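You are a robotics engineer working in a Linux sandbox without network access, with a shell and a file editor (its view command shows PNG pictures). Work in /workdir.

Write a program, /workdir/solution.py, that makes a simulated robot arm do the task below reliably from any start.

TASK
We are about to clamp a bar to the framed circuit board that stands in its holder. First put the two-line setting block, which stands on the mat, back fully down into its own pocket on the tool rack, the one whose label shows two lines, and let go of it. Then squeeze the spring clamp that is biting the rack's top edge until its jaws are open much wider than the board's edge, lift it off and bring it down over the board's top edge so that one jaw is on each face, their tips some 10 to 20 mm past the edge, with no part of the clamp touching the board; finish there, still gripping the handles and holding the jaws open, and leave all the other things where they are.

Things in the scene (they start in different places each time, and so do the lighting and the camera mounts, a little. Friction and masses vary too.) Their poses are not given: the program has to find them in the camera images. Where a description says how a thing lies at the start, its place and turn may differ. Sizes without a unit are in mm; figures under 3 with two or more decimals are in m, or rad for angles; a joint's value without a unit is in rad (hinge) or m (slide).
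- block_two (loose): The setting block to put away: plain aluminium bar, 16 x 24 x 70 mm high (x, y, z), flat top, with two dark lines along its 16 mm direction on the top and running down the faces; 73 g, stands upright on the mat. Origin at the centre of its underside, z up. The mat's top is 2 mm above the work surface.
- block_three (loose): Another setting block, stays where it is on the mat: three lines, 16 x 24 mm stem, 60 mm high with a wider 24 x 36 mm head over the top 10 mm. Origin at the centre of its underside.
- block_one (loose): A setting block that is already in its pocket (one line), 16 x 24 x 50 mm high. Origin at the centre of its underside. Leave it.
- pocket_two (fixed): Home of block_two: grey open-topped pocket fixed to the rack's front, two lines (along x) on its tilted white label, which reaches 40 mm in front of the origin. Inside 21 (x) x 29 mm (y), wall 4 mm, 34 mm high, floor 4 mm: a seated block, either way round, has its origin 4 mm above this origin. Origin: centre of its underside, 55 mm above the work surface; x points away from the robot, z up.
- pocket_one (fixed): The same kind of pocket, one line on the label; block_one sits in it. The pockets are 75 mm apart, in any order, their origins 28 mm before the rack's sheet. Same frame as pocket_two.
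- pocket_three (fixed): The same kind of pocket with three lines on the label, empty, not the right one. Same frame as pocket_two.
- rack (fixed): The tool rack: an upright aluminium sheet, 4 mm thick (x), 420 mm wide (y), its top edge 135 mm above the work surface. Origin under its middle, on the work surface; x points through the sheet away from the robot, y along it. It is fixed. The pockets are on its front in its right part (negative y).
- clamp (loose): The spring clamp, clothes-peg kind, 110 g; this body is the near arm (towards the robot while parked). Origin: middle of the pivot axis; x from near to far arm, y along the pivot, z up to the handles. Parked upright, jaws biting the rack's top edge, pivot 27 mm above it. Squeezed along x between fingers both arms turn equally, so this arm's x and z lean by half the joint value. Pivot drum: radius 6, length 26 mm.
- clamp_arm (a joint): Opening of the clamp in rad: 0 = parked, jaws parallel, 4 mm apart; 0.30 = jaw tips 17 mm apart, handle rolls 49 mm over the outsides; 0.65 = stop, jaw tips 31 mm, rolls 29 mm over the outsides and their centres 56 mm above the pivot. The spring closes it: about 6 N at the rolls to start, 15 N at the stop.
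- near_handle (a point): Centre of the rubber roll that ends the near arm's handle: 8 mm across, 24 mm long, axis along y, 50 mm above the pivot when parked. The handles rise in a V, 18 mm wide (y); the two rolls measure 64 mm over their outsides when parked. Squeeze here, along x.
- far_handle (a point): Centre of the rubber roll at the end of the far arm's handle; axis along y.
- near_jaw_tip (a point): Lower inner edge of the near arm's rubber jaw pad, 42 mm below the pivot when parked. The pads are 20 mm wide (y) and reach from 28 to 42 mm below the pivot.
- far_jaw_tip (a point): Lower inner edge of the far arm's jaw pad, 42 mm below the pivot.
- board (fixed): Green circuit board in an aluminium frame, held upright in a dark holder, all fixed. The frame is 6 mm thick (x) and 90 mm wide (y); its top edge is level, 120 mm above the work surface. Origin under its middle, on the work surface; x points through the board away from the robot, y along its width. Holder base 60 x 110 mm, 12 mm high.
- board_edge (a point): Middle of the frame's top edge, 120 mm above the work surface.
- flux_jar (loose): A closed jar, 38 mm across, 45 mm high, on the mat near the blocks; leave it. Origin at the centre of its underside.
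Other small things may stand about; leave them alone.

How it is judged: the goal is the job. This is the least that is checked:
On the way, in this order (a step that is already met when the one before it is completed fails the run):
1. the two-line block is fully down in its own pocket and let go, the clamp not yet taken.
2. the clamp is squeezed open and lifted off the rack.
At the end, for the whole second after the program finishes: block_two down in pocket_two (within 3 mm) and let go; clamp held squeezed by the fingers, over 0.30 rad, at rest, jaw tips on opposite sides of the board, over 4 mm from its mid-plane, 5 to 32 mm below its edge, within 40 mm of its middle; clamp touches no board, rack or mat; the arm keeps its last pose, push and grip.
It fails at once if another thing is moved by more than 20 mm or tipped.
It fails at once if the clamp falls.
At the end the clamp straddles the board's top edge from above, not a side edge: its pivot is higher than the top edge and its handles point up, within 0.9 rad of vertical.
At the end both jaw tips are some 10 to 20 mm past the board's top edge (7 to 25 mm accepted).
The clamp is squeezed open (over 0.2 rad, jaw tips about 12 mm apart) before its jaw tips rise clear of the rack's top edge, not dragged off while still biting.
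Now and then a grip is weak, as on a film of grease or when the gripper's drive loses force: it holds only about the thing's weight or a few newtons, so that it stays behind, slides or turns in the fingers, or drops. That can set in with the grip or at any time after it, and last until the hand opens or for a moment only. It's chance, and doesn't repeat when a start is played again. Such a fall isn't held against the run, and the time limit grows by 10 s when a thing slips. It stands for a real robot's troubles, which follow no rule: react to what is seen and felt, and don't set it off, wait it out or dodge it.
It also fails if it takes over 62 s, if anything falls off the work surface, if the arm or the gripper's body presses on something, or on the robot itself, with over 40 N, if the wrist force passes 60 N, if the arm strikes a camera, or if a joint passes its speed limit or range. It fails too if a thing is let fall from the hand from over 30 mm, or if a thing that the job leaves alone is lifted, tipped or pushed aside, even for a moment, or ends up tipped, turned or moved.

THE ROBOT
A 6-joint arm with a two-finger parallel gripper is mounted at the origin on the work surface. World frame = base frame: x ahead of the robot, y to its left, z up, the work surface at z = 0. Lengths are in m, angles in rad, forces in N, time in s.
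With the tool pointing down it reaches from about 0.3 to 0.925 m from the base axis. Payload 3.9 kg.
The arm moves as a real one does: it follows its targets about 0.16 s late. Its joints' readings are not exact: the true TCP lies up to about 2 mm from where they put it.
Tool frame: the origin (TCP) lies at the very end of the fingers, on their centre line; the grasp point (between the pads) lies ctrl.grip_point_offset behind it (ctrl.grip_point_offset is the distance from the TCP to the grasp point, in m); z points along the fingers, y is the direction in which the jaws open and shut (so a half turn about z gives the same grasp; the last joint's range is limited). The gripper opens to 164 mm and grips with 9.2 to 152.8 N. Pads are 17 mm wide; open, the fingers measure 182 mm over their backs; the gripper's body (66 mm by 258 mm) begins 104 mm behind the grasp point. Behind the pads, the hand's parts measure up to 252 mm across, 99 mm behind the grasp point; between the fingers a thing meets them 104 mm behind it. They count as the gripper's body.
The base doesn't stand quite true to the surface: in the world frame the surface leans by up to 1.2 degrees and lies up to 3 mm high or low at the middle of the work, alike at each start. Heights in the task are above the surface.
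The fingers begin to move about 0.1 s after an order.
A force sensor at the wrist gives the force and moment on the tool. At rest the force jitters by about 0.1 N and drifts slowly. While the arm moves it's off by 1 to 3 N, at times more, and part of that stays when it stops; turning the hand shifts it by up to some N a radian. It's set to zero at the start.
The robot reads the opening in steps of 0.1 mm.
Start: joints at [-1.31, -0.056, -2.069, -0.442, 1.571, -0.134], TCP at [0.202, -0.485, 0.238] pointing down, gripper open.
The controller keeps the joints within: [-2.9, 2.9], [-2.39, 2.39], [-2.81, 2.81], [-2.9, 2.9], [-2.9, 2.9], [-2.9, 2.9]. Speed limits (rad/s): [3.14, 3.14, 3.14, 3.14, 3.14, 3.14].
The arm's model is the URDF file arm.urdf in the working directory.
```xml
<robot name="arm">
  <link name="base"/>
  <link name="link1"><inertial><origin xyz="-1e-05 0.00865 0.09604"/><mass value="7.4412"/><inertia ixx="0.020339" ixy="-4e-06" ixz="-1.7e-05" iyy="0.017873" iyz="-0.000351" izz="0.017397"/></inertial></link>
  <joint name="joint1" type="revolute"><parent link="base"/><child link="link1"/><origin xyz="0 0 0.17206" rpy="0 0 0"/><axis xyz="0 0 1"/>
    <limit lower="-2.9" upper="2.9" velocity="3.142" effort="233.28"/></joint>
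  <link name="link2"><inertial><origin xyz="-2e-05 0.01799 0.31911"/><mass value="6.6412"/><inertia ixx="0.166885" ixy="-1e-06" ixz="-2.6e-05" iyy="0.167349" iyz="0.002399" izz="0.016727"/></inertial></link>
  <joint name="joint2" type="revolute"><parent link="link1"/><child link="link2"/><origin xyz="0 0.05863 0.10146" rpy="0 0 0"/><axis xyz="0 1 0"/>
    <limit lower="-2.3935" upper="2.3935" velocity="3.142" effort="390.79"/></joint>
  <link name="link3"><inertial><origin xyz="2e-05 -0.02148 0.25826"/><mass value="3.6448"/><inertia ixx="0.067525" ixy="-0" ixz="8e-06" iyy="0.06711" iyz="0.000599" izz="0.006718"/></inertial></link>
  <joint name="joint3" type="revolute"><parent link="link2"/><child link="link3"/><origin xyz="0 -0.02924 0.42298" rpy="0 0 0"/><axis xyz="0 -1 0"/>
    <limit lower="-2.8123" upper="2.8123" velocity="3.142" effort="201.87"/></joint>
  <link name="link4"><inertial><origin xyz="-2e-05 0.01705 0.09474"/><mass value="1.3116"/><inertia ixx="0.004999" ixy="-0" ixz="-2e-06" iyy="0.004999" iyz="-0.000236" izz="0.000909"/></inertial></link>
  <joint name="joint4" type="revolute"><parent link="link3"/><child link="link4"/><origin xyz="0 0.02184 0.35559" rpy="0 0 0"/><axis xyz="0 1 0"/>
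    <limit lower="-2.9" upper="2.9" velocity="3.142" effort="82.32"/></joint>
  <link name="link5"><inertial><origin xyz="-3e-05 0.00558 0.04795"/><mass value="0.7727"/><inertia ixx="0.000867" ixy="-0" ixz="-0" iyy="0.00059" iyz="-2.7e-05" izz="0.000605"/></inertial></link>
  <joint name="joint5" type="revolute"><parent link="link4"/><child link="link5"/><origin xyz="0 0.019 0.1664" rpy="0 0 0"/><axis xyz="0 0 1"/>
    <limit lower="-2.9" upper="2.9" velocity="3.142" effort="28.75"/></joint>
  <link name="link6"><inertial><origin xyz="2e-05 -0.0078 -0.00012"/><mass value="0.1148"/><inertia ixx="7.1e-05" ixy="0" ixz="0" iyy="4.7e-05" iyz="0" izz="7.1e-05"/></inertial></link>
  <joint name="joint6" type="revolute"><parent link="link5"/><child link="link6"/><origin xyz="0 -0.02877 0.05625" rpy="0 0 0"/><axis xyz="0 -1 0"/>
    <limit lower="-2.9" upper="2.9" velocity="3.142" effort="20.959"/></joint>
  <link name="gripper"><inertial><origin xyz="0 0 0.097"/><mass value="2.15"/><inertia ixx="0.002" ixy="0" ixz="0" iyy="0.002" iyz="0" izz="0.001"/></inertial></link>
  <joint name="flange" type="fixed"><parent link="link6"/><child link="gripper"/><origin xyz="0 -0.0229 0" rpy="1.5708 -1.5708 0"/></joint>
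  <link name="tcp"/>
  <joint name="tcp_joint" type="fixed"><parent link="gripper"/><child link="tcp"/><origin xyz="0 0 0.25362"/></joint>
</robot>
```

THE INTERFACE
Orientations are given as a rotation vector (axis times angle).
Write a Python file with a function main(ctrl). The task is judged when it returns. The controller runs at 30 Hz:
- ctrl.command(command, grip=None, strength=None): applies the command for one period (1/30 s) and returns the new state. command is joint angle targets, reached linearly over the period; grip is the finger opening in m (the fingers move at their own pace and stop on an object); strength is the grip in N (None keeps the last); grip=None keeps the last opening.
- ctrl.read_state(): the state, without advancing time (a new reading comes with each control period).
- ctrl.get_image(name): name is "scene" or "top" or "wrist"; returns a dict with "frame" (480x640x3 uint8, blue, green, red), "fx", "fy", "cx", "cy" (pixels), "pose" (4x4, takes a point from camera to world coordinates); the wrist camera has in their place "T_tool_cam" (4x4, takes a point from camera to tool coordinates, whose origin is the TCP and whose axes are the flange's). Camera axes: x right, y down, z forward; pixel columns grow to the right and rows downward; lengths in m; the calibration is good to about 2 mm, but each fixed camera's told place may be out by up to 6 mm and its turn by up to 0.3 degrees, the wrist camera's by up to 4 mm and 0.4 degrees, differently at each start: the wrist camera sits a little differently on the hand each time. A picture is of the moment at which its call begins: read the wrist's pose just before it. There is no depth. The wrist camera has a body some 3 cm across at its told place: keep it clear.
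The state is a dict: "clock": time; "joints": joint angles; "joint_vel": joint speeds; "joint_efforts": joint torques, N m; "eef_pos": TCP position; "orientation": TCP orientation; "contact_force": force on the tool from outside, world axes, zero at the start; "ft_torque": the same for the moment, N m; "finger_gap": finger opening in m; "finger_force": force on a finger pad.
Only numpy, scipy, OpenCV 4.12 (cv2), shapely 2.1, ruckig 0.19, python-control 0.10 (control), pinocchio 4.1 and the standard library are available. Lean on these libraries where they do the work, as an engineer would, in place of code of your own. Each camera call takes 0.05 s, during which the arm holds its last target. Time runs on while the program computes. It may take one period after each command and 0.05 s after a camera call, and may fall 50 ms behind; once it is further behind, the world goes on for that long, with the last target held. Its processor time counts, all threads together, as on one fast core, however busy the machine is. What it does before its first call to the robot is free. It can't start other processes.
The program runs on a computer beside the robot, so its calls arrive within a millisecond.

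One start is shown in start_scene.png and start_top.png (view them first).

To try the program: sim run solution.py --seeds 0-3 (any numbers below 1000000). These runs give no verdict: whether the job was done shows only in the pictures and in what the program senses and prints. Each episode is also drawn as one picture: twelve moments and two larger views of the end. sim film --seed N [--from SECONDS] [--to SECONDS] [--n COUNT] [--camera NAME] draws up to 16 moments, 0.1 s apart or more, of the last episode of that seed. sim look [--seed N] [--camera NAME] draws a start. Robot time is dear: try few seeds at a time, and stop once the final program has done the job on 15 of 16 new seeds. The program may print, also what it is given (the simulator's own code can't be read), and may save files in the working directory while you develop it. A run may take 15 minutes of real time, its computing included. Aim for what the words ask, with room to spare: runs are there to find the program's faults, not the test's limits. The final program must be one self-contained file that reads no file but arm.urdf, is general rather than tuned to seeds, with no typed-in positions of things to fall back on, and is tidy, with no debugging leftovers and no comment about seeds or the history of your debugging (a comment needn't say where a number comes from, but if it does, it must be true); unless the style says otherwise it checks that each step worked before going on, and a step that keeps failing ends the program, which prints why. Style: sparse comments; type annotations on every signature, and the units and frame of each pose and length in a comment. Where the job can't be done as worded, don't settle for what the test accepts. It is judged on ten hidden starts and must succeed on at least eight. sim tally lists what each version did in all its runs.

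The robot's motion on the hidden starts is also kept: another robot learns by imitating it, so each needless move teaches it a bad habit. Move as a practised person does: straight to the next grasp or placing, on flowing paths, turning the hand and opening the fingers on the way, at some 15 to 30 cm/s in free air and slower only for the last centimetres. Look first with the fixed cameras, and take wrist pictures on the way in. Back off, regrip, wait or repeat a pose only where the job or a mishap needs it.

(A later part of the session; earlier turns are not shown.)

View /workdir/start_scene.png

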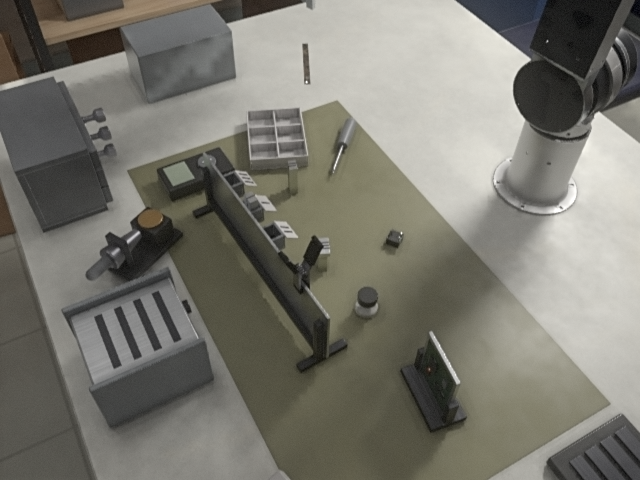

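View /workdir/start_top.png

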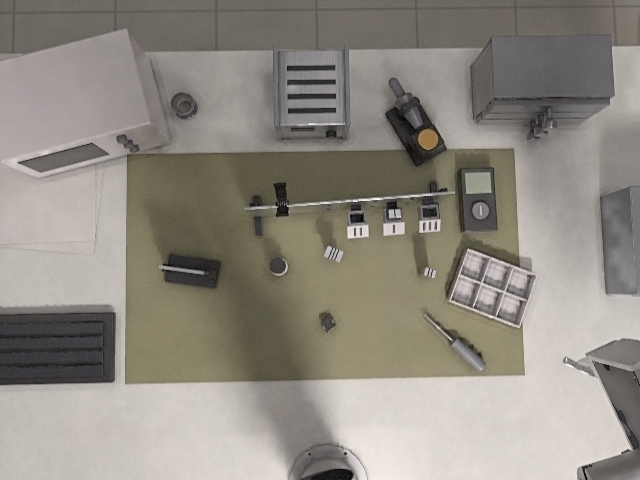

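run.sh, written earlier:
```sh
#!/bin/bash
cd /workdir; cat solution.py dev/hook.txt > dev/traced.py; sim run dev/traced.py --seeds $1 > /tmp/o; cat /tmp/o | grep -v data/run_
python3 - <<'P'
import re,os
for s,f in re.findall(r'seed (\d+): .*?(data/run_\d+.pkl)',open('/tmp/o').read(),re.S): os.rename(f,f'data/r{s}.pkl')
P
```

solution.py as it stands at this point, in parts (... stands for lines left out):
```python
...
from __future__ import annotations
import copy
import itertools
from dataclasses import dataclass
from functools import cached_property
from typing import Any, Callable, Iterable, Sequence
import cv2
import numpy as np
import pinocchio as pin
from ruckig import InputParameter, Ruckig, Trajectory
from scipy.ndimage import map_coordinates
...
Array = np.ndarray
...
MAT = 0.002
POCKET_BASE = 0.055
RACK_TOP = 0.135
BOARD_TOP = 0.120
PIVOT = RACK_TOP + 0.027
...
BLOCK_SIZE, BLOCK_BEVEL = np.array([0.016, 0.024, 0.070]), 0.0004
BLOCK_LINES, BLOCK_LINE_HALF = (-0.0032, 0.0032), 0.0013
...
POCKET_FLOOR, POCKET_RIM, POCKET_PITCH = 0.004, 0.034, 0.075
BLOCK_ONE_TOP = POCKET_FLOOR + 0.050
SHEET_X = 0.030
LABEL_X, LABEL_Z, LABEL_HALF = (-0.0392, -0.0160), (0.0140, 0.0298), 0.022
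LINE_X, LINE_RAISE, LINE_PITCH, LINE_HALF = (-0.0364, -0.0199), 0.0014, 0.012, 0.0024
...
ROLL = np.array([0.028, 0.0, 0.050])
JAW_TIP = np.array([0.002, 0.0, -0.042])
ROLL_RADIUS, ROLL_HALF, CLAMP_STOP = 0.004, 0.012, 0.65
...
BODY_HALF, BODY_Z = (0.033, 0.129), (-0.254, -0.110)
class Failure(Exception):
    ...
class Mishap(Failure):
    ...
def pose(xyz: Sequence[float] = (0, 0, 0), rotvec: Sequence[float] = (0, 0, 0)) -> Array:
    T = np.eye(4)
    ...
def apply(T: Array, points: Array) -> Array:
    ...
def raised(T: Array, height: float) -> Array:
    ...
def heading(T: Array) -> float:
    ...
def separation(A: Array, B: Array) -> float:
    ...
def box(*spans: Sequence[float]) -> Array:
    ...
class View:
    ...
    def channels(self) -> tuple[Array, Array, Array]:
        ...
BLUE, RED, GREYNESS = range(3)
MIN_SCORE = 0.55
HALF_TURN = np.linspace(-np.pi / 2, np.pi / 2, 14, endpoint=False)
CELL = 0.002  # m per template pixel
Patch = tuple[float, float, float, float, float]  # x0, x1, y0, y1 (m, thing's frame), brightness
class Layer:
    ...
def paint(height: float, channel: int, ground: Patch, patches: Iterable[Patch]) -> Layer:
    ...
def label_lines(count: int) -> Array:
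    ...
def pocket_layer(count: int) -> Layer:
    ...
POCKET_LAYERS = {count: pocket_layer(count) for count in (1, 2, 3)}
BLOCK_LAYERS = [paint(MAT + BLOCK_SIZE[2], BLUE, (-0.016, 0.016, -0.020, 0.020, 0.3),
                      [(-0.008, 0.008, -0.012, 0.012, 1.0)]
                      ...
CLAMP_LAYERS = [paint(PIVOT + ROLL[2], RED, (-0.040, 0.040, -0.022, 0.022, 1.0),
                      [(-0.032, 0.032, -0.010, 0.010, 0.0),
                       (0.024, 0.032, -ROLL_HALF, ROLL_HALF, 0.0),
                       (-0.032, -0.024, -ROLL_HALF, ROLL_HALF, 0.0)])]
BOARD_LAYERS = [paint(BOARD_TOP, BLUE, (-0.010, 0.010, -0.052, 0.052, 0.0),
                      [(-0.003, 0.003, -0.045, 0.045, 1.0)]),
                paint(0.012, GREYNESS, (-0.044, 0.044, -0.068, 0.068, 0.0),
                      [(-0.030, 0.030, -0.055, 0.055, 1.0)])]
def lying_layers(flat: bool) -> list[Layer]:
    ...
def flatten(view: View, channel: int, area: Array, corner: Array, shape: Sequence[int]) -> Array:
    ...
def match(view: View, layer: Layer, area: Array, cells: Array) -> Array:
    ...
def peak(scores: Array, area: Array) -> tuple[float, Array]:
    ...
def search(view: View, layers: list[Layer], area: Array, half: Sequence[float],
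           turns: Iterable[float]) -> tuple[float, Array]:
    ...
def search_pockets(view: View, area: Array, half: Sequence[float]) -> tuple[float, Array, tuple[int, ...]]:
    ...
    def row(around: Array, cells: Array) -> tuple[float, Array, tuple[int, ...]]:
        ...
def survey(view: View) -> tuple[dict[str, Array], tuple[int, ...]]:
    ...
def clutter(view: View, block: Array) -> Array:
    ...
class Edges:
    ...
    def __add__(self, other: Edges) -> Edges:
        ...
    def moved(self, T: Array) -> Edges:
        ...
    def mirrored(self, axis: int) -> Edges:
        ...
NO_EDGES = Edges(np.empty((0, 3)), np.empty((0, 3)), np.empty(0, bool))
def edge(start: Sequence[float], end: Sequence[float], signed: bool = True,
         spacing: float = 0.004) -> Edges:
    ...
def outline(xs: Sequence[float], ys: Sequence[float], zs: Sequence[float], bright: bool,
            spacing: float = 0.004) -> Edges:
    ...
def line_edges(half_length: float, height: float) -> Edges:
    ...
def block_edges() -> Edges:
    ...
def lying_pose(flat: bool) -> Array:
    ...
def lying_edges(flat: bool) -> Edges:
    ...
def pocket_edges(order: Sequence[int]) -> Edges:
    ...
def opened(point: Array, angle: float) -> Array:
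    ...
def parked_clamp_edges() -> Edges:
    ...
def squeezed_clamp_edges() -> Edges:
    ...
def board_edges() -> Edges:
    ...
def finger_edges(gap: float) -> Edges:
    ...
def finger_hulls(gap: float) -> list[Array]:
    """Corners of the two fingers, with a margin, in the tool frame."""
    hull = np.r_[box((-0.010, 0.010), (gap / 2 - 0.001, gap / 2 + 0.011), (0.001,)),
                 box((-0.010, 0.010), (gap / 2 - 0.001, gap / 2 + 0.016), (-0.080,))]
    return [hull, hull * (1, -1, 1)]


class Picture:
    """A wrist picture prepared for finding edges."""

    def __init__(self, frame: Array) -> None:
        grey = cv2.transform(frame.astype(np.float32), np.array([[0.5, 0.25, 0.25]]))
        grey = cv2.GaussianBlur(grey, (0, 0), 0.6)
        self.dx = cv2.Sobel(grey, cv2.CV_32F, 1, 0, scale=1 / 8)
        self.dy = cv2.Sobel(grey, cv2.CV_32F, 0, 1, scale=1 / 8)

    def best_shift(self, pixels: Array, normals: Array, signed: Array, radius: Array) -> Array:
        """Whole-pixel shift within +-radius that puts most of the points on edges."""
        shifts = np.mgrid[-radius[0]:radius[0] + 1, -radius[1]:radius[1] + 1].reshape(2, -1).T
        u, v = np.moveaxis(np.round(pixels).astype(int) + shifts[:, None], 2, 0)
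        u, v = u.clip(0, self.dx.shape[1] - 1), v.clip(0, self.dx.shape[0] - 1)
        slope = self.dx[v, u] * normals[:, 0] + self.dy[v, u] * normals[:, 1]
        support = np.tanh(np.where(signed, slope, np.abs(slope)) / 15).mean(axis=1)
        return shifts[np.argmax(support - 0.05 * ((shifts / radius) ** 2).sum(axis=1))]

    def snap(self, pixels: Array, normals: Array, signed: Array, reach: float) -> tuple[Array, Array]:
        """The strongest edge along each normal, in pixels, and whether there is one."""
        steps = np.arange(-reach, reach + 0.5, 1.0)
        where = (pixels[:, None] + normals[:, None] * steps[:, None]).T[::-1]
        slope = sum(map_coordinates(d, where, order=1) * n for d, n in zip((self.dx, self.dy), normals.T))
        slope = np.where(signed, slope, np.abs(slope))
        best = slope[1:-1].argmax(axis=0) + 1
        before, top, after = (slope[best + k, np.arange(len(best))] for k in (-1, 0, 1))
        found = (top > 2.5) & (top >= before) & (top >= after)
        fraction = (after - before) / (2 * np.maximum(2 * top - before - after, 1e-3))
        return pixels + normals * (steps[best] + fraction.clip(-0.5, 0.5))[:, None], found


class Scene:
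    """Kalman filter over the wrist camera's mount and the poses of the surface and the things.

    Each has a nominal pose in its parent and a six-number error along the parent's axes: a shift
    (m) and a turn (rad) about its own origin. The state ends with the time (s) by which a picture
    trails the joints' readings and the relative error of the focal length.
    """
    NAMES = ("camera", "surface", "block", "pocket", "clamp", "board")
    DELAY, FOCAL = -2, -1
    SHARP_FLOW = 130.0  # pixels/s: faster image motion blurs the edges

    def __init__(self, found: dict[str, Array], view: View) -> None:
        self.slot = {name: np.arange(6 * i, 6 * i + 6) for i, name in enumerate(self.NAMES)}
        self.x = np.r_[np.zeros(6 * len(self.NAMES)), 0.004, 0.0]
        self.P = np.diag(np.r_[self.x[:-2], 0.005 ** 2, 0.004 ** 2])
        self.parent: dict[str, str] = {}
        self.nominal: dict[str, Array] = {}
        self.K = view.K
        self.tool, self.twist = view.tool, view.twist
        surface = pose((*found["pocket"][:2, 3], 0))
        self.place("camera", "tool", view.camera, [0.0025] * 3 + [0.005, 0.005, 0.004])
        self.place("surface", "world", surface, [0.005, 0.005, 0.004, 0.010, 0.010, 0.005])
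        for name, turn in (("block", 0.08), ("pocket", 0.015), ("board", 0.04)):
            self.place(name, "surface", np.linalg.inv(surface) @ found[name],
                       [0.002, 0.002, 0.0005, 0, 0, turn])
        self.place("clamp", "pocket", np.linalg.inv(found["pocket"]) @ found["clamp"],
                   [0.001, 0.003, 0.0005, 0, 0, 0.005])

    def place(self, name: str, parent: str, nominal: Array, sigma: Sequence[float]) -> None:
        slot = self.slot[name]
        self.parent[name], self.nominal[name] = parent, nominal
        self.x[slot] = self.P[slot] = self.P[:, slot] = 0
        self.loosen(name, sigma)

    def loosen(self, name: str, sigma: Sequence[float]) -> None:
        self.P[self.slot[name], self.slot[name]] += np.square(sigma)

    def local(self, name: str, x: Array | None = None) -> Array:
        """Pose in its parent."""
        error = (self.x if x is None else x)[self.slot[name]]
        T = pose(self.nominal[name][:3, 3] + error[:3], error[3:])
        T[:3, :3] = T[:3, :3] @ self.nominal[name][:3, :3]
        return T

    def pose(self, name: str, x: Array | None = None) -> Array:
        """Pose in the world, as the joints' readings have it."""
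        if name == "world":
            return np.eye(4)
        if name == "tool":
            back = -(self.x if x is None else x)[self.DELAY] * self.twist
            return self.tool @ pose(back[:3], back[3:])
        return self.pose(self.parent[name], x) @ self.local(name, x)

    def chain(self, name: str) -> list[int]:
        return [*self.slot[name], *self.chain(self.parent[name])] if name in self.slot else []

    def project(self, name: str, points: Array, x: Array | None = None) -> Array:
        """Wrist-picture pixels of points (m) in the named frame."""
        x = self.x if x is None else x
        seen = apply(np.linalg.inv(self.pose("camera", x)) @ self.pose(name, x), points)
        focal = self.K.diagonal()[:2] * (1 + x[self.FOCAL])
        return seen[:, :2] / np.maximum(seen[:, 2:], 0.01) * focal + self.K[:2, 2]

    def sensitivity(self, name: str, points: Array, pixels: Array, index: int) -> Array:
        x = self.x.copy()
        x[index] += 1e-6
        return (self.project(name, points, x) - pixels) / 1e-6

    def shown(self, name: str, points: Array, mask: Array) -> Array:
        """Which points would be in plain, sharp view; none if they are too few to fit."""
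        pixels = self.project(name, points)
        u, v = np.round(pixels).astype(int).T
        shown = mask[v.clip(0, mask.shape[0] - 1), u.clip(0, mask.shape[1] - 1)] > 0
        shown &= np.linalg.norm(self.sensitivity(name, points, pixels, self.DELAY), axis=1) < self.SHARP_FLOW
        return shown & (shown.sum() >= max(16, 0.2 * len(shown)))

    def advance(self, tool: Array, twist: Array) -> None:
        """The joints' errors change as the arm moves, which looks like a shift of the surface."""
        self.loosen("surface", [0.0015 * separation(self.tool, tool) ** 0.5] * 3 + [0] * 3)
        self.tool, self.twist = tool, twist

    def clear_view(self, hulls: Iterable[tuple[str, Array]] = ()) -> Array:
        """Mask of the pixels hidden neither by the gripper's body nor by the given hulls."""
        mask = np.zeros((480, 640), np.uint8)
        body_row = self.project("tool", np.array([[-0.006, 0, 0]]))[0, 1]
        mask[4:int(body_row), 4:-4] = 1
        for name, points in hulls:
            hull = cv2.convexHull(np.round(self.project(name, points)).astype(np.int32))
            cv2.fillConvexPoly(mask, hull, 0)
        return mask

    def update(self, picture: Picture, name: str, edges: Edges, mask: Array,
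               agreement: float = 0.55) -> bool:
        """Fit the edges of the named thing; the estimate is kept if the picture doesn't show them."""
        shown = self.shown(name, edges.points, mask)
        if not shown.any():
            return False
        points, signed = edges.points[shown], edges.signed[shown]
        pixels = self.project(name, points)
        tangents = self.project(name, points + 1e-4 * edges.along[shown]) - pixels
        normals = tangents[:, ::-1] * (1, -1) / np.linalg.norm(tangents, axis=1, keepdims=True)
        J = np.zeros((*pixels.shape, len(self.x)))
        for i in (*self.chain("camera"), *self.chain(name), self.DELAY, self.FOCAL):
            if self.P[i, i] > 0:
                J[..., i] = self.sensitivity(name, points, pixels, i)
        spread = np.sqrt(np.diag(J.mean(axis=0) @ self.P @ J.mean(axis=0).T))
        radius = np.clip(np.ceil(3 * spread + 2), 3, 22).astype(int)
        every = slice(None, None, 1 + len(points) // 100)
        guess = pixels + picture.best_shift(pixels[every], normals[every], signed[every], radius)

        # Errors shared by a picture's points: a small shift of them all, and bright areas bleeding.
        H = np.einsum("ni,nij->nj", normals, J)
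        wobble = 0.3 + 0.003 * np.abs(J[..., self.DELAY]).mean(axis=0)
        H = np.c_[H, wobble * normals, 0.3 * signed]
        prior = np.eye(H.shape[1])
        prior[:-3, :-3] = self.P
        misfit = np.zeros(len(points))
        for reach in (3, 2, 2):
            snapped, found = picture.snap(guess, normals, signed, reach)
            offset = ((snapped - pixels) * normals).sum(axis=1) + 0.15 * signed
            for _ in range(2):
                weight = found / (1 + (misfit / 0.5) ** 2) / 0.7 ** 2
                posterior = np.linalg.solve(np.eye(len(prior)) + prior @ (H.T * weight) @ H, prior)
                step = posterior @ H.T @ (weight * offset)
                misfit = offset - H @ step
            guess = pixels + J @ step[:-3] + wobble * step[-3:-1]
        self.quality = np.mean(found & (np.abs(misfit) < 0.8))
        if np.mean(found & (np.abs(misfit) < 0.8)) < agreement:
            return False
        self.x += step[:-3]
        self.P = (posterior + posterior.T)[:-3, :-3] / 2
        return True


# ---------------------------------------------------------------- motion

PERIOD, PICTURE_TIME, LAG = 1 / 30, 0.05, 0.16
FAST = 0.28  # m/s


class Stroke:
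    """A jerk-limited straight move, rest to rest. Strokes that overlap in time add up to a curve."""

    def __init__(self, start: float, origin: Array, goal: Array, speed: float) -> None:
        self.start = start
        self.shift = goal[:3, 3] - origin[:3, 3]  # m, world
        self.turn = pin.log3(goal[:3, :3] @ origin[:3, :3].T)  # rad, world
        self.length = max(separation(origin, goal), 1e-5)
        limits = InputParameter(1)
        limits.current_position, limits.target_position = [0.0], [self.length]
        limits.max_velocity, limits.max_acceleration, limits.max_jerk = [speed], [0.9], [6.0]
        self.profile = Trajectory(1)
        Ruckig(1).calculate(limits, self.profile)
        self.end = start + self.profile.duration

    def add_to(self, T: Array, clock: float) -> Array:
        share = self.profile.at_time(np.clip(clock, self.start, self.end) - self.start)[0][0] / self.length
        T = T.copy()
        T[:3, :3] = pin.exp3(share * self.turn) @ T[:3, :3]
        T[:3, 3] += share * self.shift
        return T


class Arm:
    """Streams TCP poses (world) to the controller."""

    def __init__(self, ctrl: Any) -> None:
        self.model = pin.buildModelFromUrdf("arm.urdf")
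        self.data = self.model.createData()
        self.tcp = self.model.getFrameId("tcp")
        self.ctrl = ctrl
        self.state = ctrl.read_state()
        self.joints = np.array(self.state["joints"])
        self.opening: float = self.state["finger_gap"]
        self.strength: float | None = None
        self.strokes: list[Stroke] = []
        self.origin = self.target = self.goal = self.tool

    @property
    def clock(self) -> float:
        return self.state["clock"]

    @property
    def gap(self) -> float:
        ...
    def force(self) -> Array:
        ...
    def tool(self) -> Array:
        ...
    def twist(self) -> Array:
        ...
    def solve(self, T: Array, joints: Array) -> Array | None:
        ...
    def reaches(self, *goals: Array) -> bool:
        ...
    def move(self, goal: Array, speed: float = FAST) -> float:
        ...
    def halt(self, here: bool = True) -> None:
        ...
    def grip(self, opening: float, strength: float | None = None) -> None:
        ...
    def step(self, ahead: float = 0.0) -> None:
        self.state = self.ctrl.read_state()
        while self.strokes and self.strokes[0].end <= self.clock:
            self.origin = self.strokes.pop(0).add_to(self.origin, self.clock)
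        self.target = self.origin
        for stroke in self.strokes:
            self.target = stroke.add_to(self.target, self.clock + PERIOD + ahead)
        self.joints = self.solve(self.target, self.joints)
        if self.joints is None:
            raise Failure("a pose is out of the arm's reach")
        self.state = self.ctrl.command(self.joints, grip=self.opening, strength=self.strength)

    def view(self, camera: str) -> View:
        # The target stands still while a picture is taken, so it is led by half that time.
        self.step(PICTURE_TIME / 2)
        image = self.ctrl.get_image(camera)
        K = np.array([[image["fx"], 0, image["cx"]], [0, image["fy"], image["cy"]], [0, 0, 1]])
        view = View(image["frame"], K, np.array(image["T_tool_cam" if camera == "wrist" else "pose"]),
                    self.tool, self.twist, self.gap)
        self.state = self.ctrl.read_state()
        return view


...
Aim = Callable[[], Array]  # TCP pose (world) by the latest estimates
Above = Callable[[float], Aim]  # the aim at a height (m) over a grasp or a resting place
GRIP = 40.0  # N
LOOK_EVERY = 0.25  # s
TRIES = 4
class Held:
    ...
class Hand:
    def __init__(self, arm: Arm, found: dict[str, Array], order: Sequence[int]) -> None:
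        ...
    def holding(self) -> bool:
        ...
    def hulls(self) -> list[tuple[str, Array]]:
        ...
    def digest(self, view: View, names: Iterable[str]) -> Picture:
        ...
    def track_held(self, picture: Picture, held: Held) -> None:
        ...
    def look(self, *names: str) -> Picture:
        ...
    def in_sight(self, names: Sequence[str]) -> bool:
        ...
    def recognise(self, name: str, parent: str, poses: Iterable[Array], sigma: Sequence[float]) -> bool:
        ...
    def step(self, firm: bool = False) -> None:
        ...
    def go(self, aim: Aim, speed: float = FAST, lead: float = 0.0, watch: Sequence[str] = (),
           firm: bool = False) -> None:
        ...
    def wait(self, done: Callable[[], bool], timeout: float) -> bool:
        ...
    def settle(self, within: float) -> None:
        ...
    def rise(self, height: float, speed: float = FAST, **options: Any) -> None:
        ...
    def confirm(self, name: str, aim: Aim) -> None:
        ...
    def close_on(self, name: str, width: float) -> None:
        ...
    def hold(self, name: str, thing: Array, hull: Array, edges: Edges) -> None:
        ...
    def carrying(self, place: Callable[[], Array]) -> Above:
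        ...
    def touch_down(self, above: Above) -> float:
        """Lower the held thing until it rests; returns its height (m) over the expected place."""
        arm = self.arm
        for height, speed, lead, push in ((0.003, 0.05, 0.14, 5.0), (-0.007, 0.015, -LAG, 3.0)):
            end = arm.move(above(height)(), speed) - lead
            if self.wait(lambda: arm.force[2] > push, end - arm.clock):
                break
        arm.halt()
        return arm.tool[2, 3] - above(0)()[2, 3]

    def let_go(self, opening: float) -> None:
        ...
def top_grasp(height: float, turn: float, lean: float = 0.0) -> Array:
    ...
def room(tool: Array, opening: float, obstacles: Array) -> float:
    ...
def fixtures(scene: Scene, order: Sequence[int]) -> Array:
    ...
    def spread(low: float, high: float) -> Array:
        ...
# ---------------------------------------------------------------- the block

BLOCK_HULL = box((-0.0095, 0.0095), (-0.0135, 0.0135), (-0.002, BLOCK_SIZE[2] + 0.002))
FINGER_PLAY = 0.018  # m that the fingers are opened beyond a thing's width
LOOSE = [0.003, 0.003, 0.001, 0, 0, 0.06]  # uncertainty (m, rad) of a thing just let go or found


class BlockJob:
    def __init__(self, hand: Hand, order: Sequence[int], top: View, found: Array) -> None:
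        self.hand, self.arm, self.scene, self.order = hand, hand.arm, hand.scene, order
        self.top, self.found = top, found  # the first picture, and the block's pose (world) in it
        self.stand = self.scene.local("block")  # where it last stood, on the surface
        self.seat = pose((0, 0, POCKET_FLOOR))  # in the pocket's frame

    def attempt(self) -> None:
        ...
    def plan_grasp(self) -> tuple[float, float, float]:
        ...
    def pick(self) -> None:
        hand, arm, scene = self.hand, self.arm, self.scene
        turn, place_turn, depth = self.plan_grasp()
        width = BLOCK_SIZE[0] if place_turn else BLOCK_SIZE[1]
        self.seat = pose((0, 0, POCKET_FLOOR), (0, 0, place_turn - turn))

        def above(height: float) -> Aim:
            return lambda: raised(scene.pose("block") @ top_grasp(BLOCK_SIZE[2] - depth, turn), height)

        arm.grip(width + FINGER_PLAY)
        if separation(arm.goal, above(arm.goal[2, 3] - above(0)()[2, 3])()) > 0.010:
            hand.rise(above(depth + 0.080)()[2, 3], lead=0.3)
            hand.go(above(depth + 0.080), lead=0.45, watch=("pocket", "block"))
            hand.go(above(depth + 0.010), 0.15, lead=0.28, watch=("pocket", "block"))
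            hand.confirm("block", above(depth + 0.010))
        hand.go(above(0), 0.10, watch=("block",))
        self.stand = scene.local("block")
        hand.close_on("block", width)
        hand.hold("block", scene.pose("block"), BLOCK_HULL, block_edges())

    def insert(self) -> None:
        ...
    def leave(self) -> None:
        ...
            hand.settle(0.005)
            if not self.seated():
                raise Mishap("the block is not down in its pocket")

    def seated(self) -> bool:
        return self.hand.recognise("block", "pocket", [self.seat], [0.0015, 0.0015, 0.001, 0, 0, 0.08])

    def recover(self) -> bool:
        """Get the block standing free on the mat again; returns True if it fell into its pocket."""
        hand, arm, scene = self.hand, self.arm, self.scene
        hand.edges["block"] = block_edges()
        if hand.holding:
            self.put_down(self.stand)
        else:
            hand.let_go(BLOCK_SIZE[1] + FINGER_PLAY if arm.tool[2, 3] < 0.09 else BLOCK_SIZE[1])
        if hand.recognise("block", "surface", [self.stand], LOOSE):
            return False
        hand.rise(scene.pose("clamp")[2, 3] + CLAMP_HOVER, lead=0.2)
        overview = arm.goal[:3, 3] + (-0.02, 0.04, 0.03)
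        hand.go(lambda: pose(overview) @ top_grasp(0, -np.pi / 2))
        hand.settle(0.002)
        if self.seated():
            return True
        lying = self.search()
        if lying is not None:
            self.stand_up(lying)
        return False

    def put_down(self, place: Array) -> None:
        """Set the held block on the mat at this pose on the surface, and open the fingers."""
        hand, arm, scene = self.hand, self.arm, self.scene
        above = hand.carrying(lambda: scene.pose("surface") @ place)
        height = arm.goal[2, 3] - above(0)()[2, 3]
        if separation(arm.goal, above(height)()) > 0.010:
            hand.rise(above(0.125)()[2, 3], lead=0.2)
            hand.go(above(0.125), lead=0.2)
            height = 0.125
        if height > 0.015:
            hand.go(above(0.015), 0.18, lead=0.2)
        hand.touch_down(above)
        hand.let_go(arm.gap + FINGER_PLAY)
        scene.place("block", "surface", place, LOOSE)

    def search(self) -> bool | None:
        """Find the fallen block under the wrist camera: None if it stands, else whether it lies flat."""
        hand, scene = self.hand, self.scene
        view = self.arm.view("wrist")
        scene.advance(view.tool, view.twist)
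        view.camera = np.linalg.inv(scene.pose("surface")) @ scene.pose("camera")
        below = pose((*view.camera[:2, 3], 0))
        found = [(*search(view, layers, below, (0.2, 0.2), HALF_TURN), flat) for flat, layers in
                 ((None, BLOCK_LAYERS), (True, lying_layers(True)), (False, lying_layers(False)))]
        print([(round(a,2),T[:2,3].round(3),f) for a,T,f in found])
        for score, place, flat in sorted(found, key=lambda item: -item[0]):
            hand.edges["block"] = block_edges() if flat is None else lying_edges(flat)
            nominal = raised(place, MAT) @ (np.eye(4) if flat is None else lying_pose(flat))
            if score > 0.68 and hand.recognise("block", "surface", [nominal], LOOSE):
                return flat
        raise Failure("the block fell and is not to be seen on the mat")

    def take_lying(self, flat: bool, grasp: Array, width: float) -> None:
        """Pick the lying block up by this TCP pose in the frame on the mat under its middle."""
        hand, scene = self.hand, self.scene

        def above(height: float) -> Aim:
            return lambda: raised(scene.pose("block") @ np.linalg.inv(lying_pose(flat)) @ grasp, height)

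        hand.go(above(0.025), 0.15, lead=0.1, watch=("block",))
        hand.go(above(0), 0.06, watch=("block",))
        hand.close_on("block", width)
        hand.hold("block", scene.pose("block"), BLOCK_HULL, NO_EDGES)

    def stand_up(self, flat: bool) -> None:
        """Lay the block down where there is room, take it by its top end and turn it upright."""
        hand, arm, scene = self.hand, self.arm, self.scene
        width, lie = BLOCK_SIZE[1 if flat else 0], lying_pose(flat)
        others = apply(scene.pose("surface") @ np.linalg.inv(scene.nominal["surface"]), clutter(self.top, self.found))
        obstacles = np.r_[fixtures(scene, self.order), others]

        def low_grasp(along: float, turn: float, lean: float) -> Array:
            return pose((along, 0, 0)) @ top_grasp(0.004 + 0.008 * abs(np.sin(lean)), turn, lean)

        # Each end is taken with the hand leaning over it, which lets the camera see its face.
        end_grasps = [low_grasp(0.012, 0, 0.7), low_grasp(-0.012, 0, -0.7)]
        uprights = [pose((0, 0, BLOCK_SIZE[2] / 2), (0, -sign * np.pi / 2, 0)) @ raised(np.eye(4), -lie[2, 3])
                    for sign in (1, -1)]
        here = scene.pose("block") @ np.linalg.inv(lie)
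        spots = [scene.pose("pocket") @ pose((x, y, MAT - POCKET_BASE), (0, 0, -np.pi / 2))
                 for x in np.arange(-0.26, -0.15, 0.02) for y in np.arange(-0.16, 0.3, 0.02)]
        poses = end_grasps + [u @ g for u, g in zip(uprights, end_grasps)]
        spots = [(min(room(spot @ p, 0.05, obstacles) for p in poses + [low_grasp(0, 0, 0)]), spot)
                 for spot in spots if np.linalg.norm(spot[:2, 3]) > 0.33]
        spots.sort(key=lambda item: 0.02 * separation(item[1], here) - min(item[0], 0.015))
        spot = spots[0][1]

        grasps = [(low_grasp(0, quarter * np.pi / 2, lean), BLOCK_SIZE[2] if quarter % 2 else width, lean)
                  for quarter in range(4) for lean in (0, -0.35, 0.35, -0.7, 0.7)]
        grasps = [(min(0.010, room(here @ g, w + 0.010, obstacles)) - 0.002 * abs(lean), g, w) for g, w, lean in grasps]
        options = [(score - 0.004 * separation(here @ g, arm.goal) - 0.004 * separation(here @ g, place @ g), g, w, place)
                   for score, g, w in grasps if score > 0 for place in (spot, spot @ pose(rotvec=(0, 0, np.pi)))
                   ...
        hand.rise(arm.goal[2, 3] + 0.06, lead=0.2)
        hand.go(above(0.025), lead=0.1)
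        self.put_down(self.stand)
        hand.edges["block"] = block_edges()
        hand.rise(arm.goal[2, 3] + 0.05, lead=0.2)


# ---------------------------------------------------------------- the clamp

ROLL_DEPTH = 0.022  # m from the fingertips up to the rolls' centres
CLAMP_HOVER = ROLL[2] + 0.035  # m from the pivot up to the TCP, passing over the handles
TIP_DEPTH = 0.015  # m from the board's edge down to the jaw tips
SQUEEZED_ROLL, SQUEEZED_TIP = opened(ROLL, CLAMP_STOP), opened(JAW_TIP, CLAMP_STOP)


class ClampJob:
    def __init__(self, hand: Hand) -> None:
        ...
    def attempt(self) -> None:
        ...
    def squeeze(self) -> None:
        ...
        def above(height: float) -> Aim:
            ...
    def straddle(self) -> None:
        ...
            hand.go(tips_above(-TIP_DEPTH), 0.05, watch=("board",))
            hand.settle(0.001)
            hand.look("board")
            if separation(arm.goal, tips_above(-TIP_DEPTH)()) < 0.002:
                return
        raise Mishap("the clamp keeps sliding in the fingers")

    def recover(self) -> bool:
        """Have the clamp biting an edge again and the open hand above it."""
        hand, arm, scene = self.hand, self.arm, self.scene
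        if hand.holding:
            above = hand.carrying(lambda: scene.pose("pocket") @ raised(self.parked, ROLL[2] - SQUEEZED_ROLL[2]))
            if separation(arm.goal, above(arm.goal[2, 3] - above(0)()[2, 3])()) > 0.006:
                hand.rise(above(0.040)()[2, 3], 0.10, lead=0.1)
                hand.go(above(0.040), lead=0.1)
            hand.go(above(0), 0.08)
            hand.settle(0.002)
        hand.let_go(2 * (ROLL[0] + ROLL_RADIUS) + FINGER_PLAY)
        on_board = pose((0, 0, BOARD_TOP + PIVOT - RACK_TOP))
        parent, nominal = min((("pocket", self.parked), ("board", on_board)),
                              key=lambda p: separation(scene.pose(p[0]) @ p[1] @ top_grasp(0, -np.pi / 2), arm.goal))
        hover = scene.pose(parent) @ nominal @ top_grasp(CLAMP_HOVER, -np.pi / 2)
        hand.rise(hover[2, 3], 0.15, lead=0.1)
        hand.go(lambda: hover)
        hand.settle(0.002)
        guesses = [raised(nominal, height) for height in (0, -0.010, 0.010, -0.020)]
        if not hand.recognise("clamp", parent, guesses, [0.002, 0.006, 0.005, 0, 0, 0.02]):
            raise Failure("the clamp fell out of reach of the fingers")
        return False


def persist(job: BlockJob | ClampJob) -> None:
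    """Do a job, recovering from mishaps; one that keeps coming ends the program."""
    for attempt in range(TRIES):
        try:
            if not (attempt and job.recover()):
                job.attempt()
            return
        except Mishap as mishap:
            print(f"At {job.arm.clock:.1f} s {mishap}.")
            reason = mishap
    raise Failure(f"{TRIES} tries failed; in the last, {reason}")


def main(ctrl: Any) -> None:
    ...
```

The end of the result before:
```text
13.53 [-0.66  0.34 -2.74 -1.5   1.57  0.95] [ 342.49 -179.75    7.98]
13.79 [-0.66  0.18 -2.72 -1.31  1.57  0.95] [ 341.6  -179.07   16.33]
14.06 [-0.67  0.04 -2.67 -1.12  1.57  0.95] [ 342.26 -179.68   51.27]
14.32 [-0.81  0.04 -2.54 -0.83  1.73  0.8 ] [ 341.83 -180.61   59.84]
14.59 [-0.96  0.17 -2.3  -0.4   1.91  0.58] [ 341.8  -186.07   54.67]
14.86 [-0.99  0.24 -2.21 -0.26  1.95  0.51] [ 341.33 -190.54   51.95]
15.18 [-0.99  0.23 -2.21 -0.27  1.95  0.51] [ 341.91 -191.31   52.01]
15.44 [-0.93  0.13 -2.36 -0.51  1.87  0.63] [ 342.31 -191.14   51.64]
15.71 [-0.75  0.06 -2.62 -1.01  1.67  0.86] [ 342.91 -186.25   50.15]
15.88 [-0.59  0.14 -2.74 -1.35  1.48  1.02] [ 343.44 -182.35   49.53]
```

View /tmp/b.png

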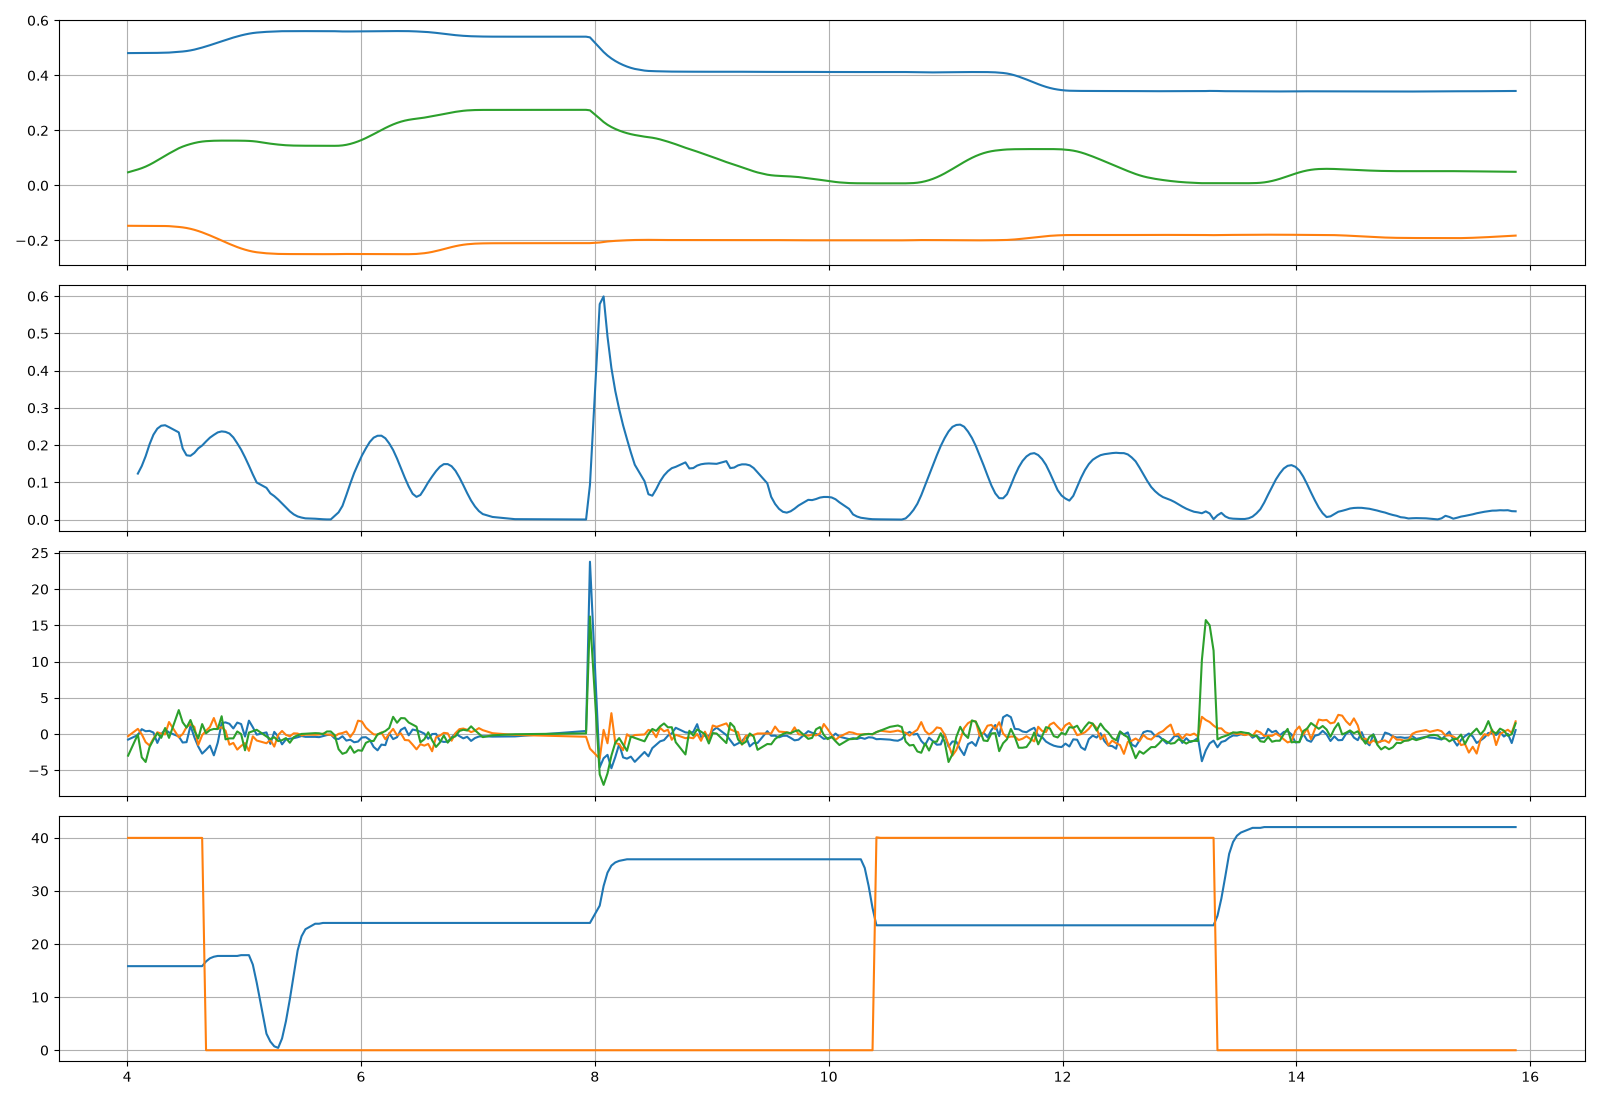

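```bash
cd /workdir; python3 - <<'E'
s=open('solution.py').read()
def R(a,b):
    global s
    assert a in s,a
    s=s.replace(a,b)
R('''    @property
    def clock(self) -> float:
        return self.state["clock"]

''','')
R("        self.joints = np.array(self.state[\"joints\"])\n","        self.clock = 0.0  # s of motion; time lost in computing is left out, so targets never jump\n        self.joints = np.array(self.state[\"joints\"])\n")
R("""        self.state = self.ctrl.read_state()
        while self.strokes""","        while self.strokes")
R("strength=self.strength)\n","strength=self.strength)\n        self.clock += PERIOD\n")
R("""        self.state = self.ctrl.read_state()
        return view""","""        self.clock += PICTURE_TIME
        return view""")
R("job.arm.clock:.1f","job.arm.state['clock']:.1f")
R("> 18:","> 25:");R("((0.003, 0.05,","((0.004, 0.05,")
a=s.index("    def recover(self) -> bool:\n        \"\"\"Get the block");b=s.index("    def put_down")
s=s[:a]+'''    def recover(self) -> bool:
        """Get the block standing free on the mat again; returns True if it fell into its pocket."""
        hand, arm, scene = self.hand, self.arm, self.scene
        hand.edges["block"] = block_edges()
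        if hand.holding:
            self.put_down(self.stand)
        else:
            hand.let_go(BLOCK_SIZE[1] + FINGER_PLAY * (arm.tool[2, 3] < 0.09))
        top = scene.pose("surface") @ self.stand @ pose((0, 0, BLOCK_SIZE[2]))
        if top[2, 2] > 0.9 and np.linalg.norm(top[:2, 3] - arm.goal[:2, 3]) < 0.03:
            hand.rise(top[2, 3] + 0.012, 0.15)
            if hand.recognise("block", "surface", [self.stand], LOOSE):
                return False
        hand.rise(scene.pose("clamp")[2, 3] + CLAMP_HOVER, lead=0.3)
        overview = pose(arm.goal[:3, 3] + (-0.02, 0.04, 0.03)) @ top_grasp(0, -np.pi / 2)
        hand.go(lambda: overview)
        hand.settle(0.002)
        if self.seated():
            return True
        flat = self.search()
        if flat is not None:
            spot = self.lay_in_the_open(flat)
            self.stand_up(flat, spot)
        return False

'''+s[b:]
R("        print([(round(a,2),T[:2,3].round(3),f) for a,T,f in found])\n","")
R("""        hand.close_on("block", width)
        hand.hold("block", scene.pose("block"), BLOCK_HULL, NO_EDGES)""","""        self.stand = scene.local("block")
        hand.close_on("block", width)
        hand.hold("block", scene.pose("block"), BLOCK_HULL, NO_EDGES)""")
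a=s.index("    def stand_up");b=s.index("\n\n# ---------------------------------------------------------------- the clamp")
s=s[:a]+'''    def lay_in_the_open(self, flat: bool) -> Array:
        """Move the lying block to where the hand can lean over both its ends.

        Returns the frame on the mat under its middle (world)."""
        hand, arm, scene = self.hand, self.arm, self.scene
        width, lie = BLOCK_SIZE[1 if flat else 0], lying_pose(flat)
        here, surface = scene.pose("block") @ np.linalg.inv(lie), scene.pose("surface")
        others = apply(surface @ np.linalg.inv(scene.nominal["surface"]), clutter(self.top, self.found))
        obstacles = np.r_[fixtures(scene, self.order), others]

        needed = [low_grasp(0, 0, 0)]
        for sign in (1, -1):
            needed += [end_grasp(sign), stood_up(flat, sign) @ end_grasp(sign)]
        spots = [scene.pose("pocket") @ pose((x, y, MAT - POCKET_BASE), (0, 0, turn - np.pi / 2))
                 for x in np.arange(-0.26, -0.06, 0.02) for y in np.arange(-0.2, 0.44, 0.02)
                 for turn in (0, -0.4, 0.4, -0.8, 0.8)]
        spots = sorted((s for s in spots if np.linalg.norm(s[:2, 3]) > 0.39), key=lambda s: separation(s, here))
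        spot = next((s for s in spots if all(room(s @ g, width + FINGER_PLAY, obstacles) > 0.008 for g in needed)
                     and room(s @ needed[0] @ pose(rotvec=(0, 0, np.pi / 2)), 0.06, others) > 0.005
                     and arm.reaches(*(s @ g for g in needed))), None)
        if spot is None:
            raise Failure("there is no free place to stand the fallen block up")

        def merit(grasp: Array, across: float, place: Array) -> float:
            clear = min(0.010, *(room(frame @ grasp, across + 0.012, obstacles) for frame in (here, place)))
            effort = separation(arm.goal, here @ grasp) + separation(here @ grasp, place @ grasp)
            return clear - 0.002 * effort

        options = [(low_grasp(0, quarter * np.pi / 2, lean), BLOCK_SIZE[2] if quarter % 2 else width, place)
                   for quarter in range(4) for lean in (0, -0.35, 0.35, -0.7, 0.7)
                   for place in (spot, spot @ pose(rotvec=(0, 0, np.pi)))]
        for grasp, across, place in sorted(options, key=lambda option: -merit(*option)):
            if merit(grasp, across, place) > 0 and arm.reaches(here @ grasp, place @ grasp, spot @ end_grasp(1)):
                break
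        else:
            raise Failure("the fallen block lies where the hand has no room")
        arm.grip(across + 0.012)
        hand.go(lambda: raised(here @ grasp, 0.20), lead=0.2, watch=("block",))
        self.take_lying(flat, grasp, across)
        self.put_down(np.linalg.inv(surface) @ place @ lie, 0.012)
        hand.rise(spot[2, 3] + 0.07, lead=0.2)
        scene.place("block", "surface", np.linalg.inv(surface) @ spot @ lie, LOOSE)
        return spot

    def stand_up(self, flat: bool, spot: Array) -> None:
        """Take the lying block by the end that has the lines on it and set it down upright."""
        hand, arm, scene = self.hand, self.arm, self.scene
        width = BLOCK_SIZE[1 if flat else 0]
        arm.grip(width + FINGER_PLAY)
        for sign, end in ((1, np.eye(4)), (-1, pose((0, 0, BLOCK_SIZE[2]), (np.pi, 0, 0)))):
            hand.go(lambda: raised(spot @ end_grasp(sign), 0.05))
            hand.settle(0.002)
            picture = hand.look("block")
            lines = line_edges(0.006, BLOCK_SIZE[2]).moved(end)
            if copy.deepcopy(scene).update(picture, "block", lines, scene.clear_view(), 0.7):
                break
        else:
            raise Failure("cannot tell which end of the fallen block is its top")
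        self.take_lying(flat, end_grasp(sign), width)
        scene.place("block", "tool", scene.local("block") @ end, [0] * 6)
        self.stand = np.linalg.inv(scene.pose("surface")) @ spot @ stood_up(flat, sign) @ lying_pose(flat) @ end
        hand.rise(arm.goal[2, 3] + 0.07, lead=0.3)
        hand.go(hand.carrying(lambda: scene.pose("surface") @ self.stand)(0.025), lead=0.1)
        self.put_down(self.stand)
        hand.edges["block"] = block_edges()
'''+s[b:]
R("class BlockJob:",'''def low_grasp(along: float, turn: float, lean: float) -> Array:
    """TCP pose just clear of the mat, in the frame on the mat under a lying block's middle."""
    return pose((along, 0, 0)) @ top_grasp(0.004 + 0.008 * abs(np.sin(lean)), turn, lean)


def end_grasp(sign: int) -> Array:
    """The hand leans over a lying block's +x or -x end, which also shows that end to the camera."""
    return low_grasp(sign * 0.012, 0, sign * 0.7)


def stood_up(flat: bool, sign: int) -> Array:
    """The motion, in that same frame, that stands the block on the mat with this end up."""
    return pose((0, 0, BLOCK_SIZE[2] / 2), (0, -sign * np.pi / 2, 0)) @ pose((0, 0, -lying_pose(flat)[2, 3]))


class BlockJob:''')
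R("def put_down(self, place: Array) -> None:","def put_down(self, place: Array, play: float = FINGER_PLAY) -> None:")
R("hand.let_go(arm.gap + FINGER_PLAY)","hand.let_go(arm.gap + play)")
open('solution.py','w').write(s)
E
dev/run.sh 16 "('block',0.9,0.4,0.002)"; dev/run.sh 17-18 "('block',0.7,0.2,0.002)"
```

```text
seed 16: ran (25.68 s, 1.12 s of it while the program computed)
  peaks (forces smoothed over 0.04 s; joint_speed as a share of its limit): {'wrist_N': 21.03, 'joint_speed': 0.56}
    At 5.2 s the block slipped in the fingers.
    At 13.8 s the hand ran into something.
    Stopped: cannot tell which end of the fallen block is its top.
seed 16 drawn, picture: /workdir/pics/film_35_16.png
1 run
seed 17: ran (20.95 s, 0.27 s of it while the program computed)
  peaks (forces smoothed over 0.04 s; joint_speed as a share of its limit): {'wrist_N': 8.51, 'joint_speed': 0.39}
    At 5.4 s the block slipped in the fingers.
    seat 1.5 [-0.6  0.8  5.7]
    Done: the block is in its pocket and the open clamp straddles the board. [(4.5, 0.2, False, 0.62), (9.5, 0.2, False, 0.62), (11.5, 0.3, False, 0.79), (16.7, 0.2, False, 0.67), (18.2, 5.6, True, 0.83), (18.5, 0.3, False, 0.88), (18.9, 0.3, False, 0.87), (19.2, 0.2, False, 0.82)]
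seed 18: ran (8.6 s, 0.23 s of it while the program computed)
  peaks (forces smoothed over 0.04 s; joint_speed as a share of its limit): {'wrist_N': 5.29, 'joint_speed': 0.39}
    At 5.3 s the block slipped in the fingers.
    Stopped: the block fell and is not to be seen on the mat.
seed 17 drawn, picture: /workdir/pics/film_37_17.png
seed 18 drawn, picture: /workdir/pics/film_37_18.png
2 run
```

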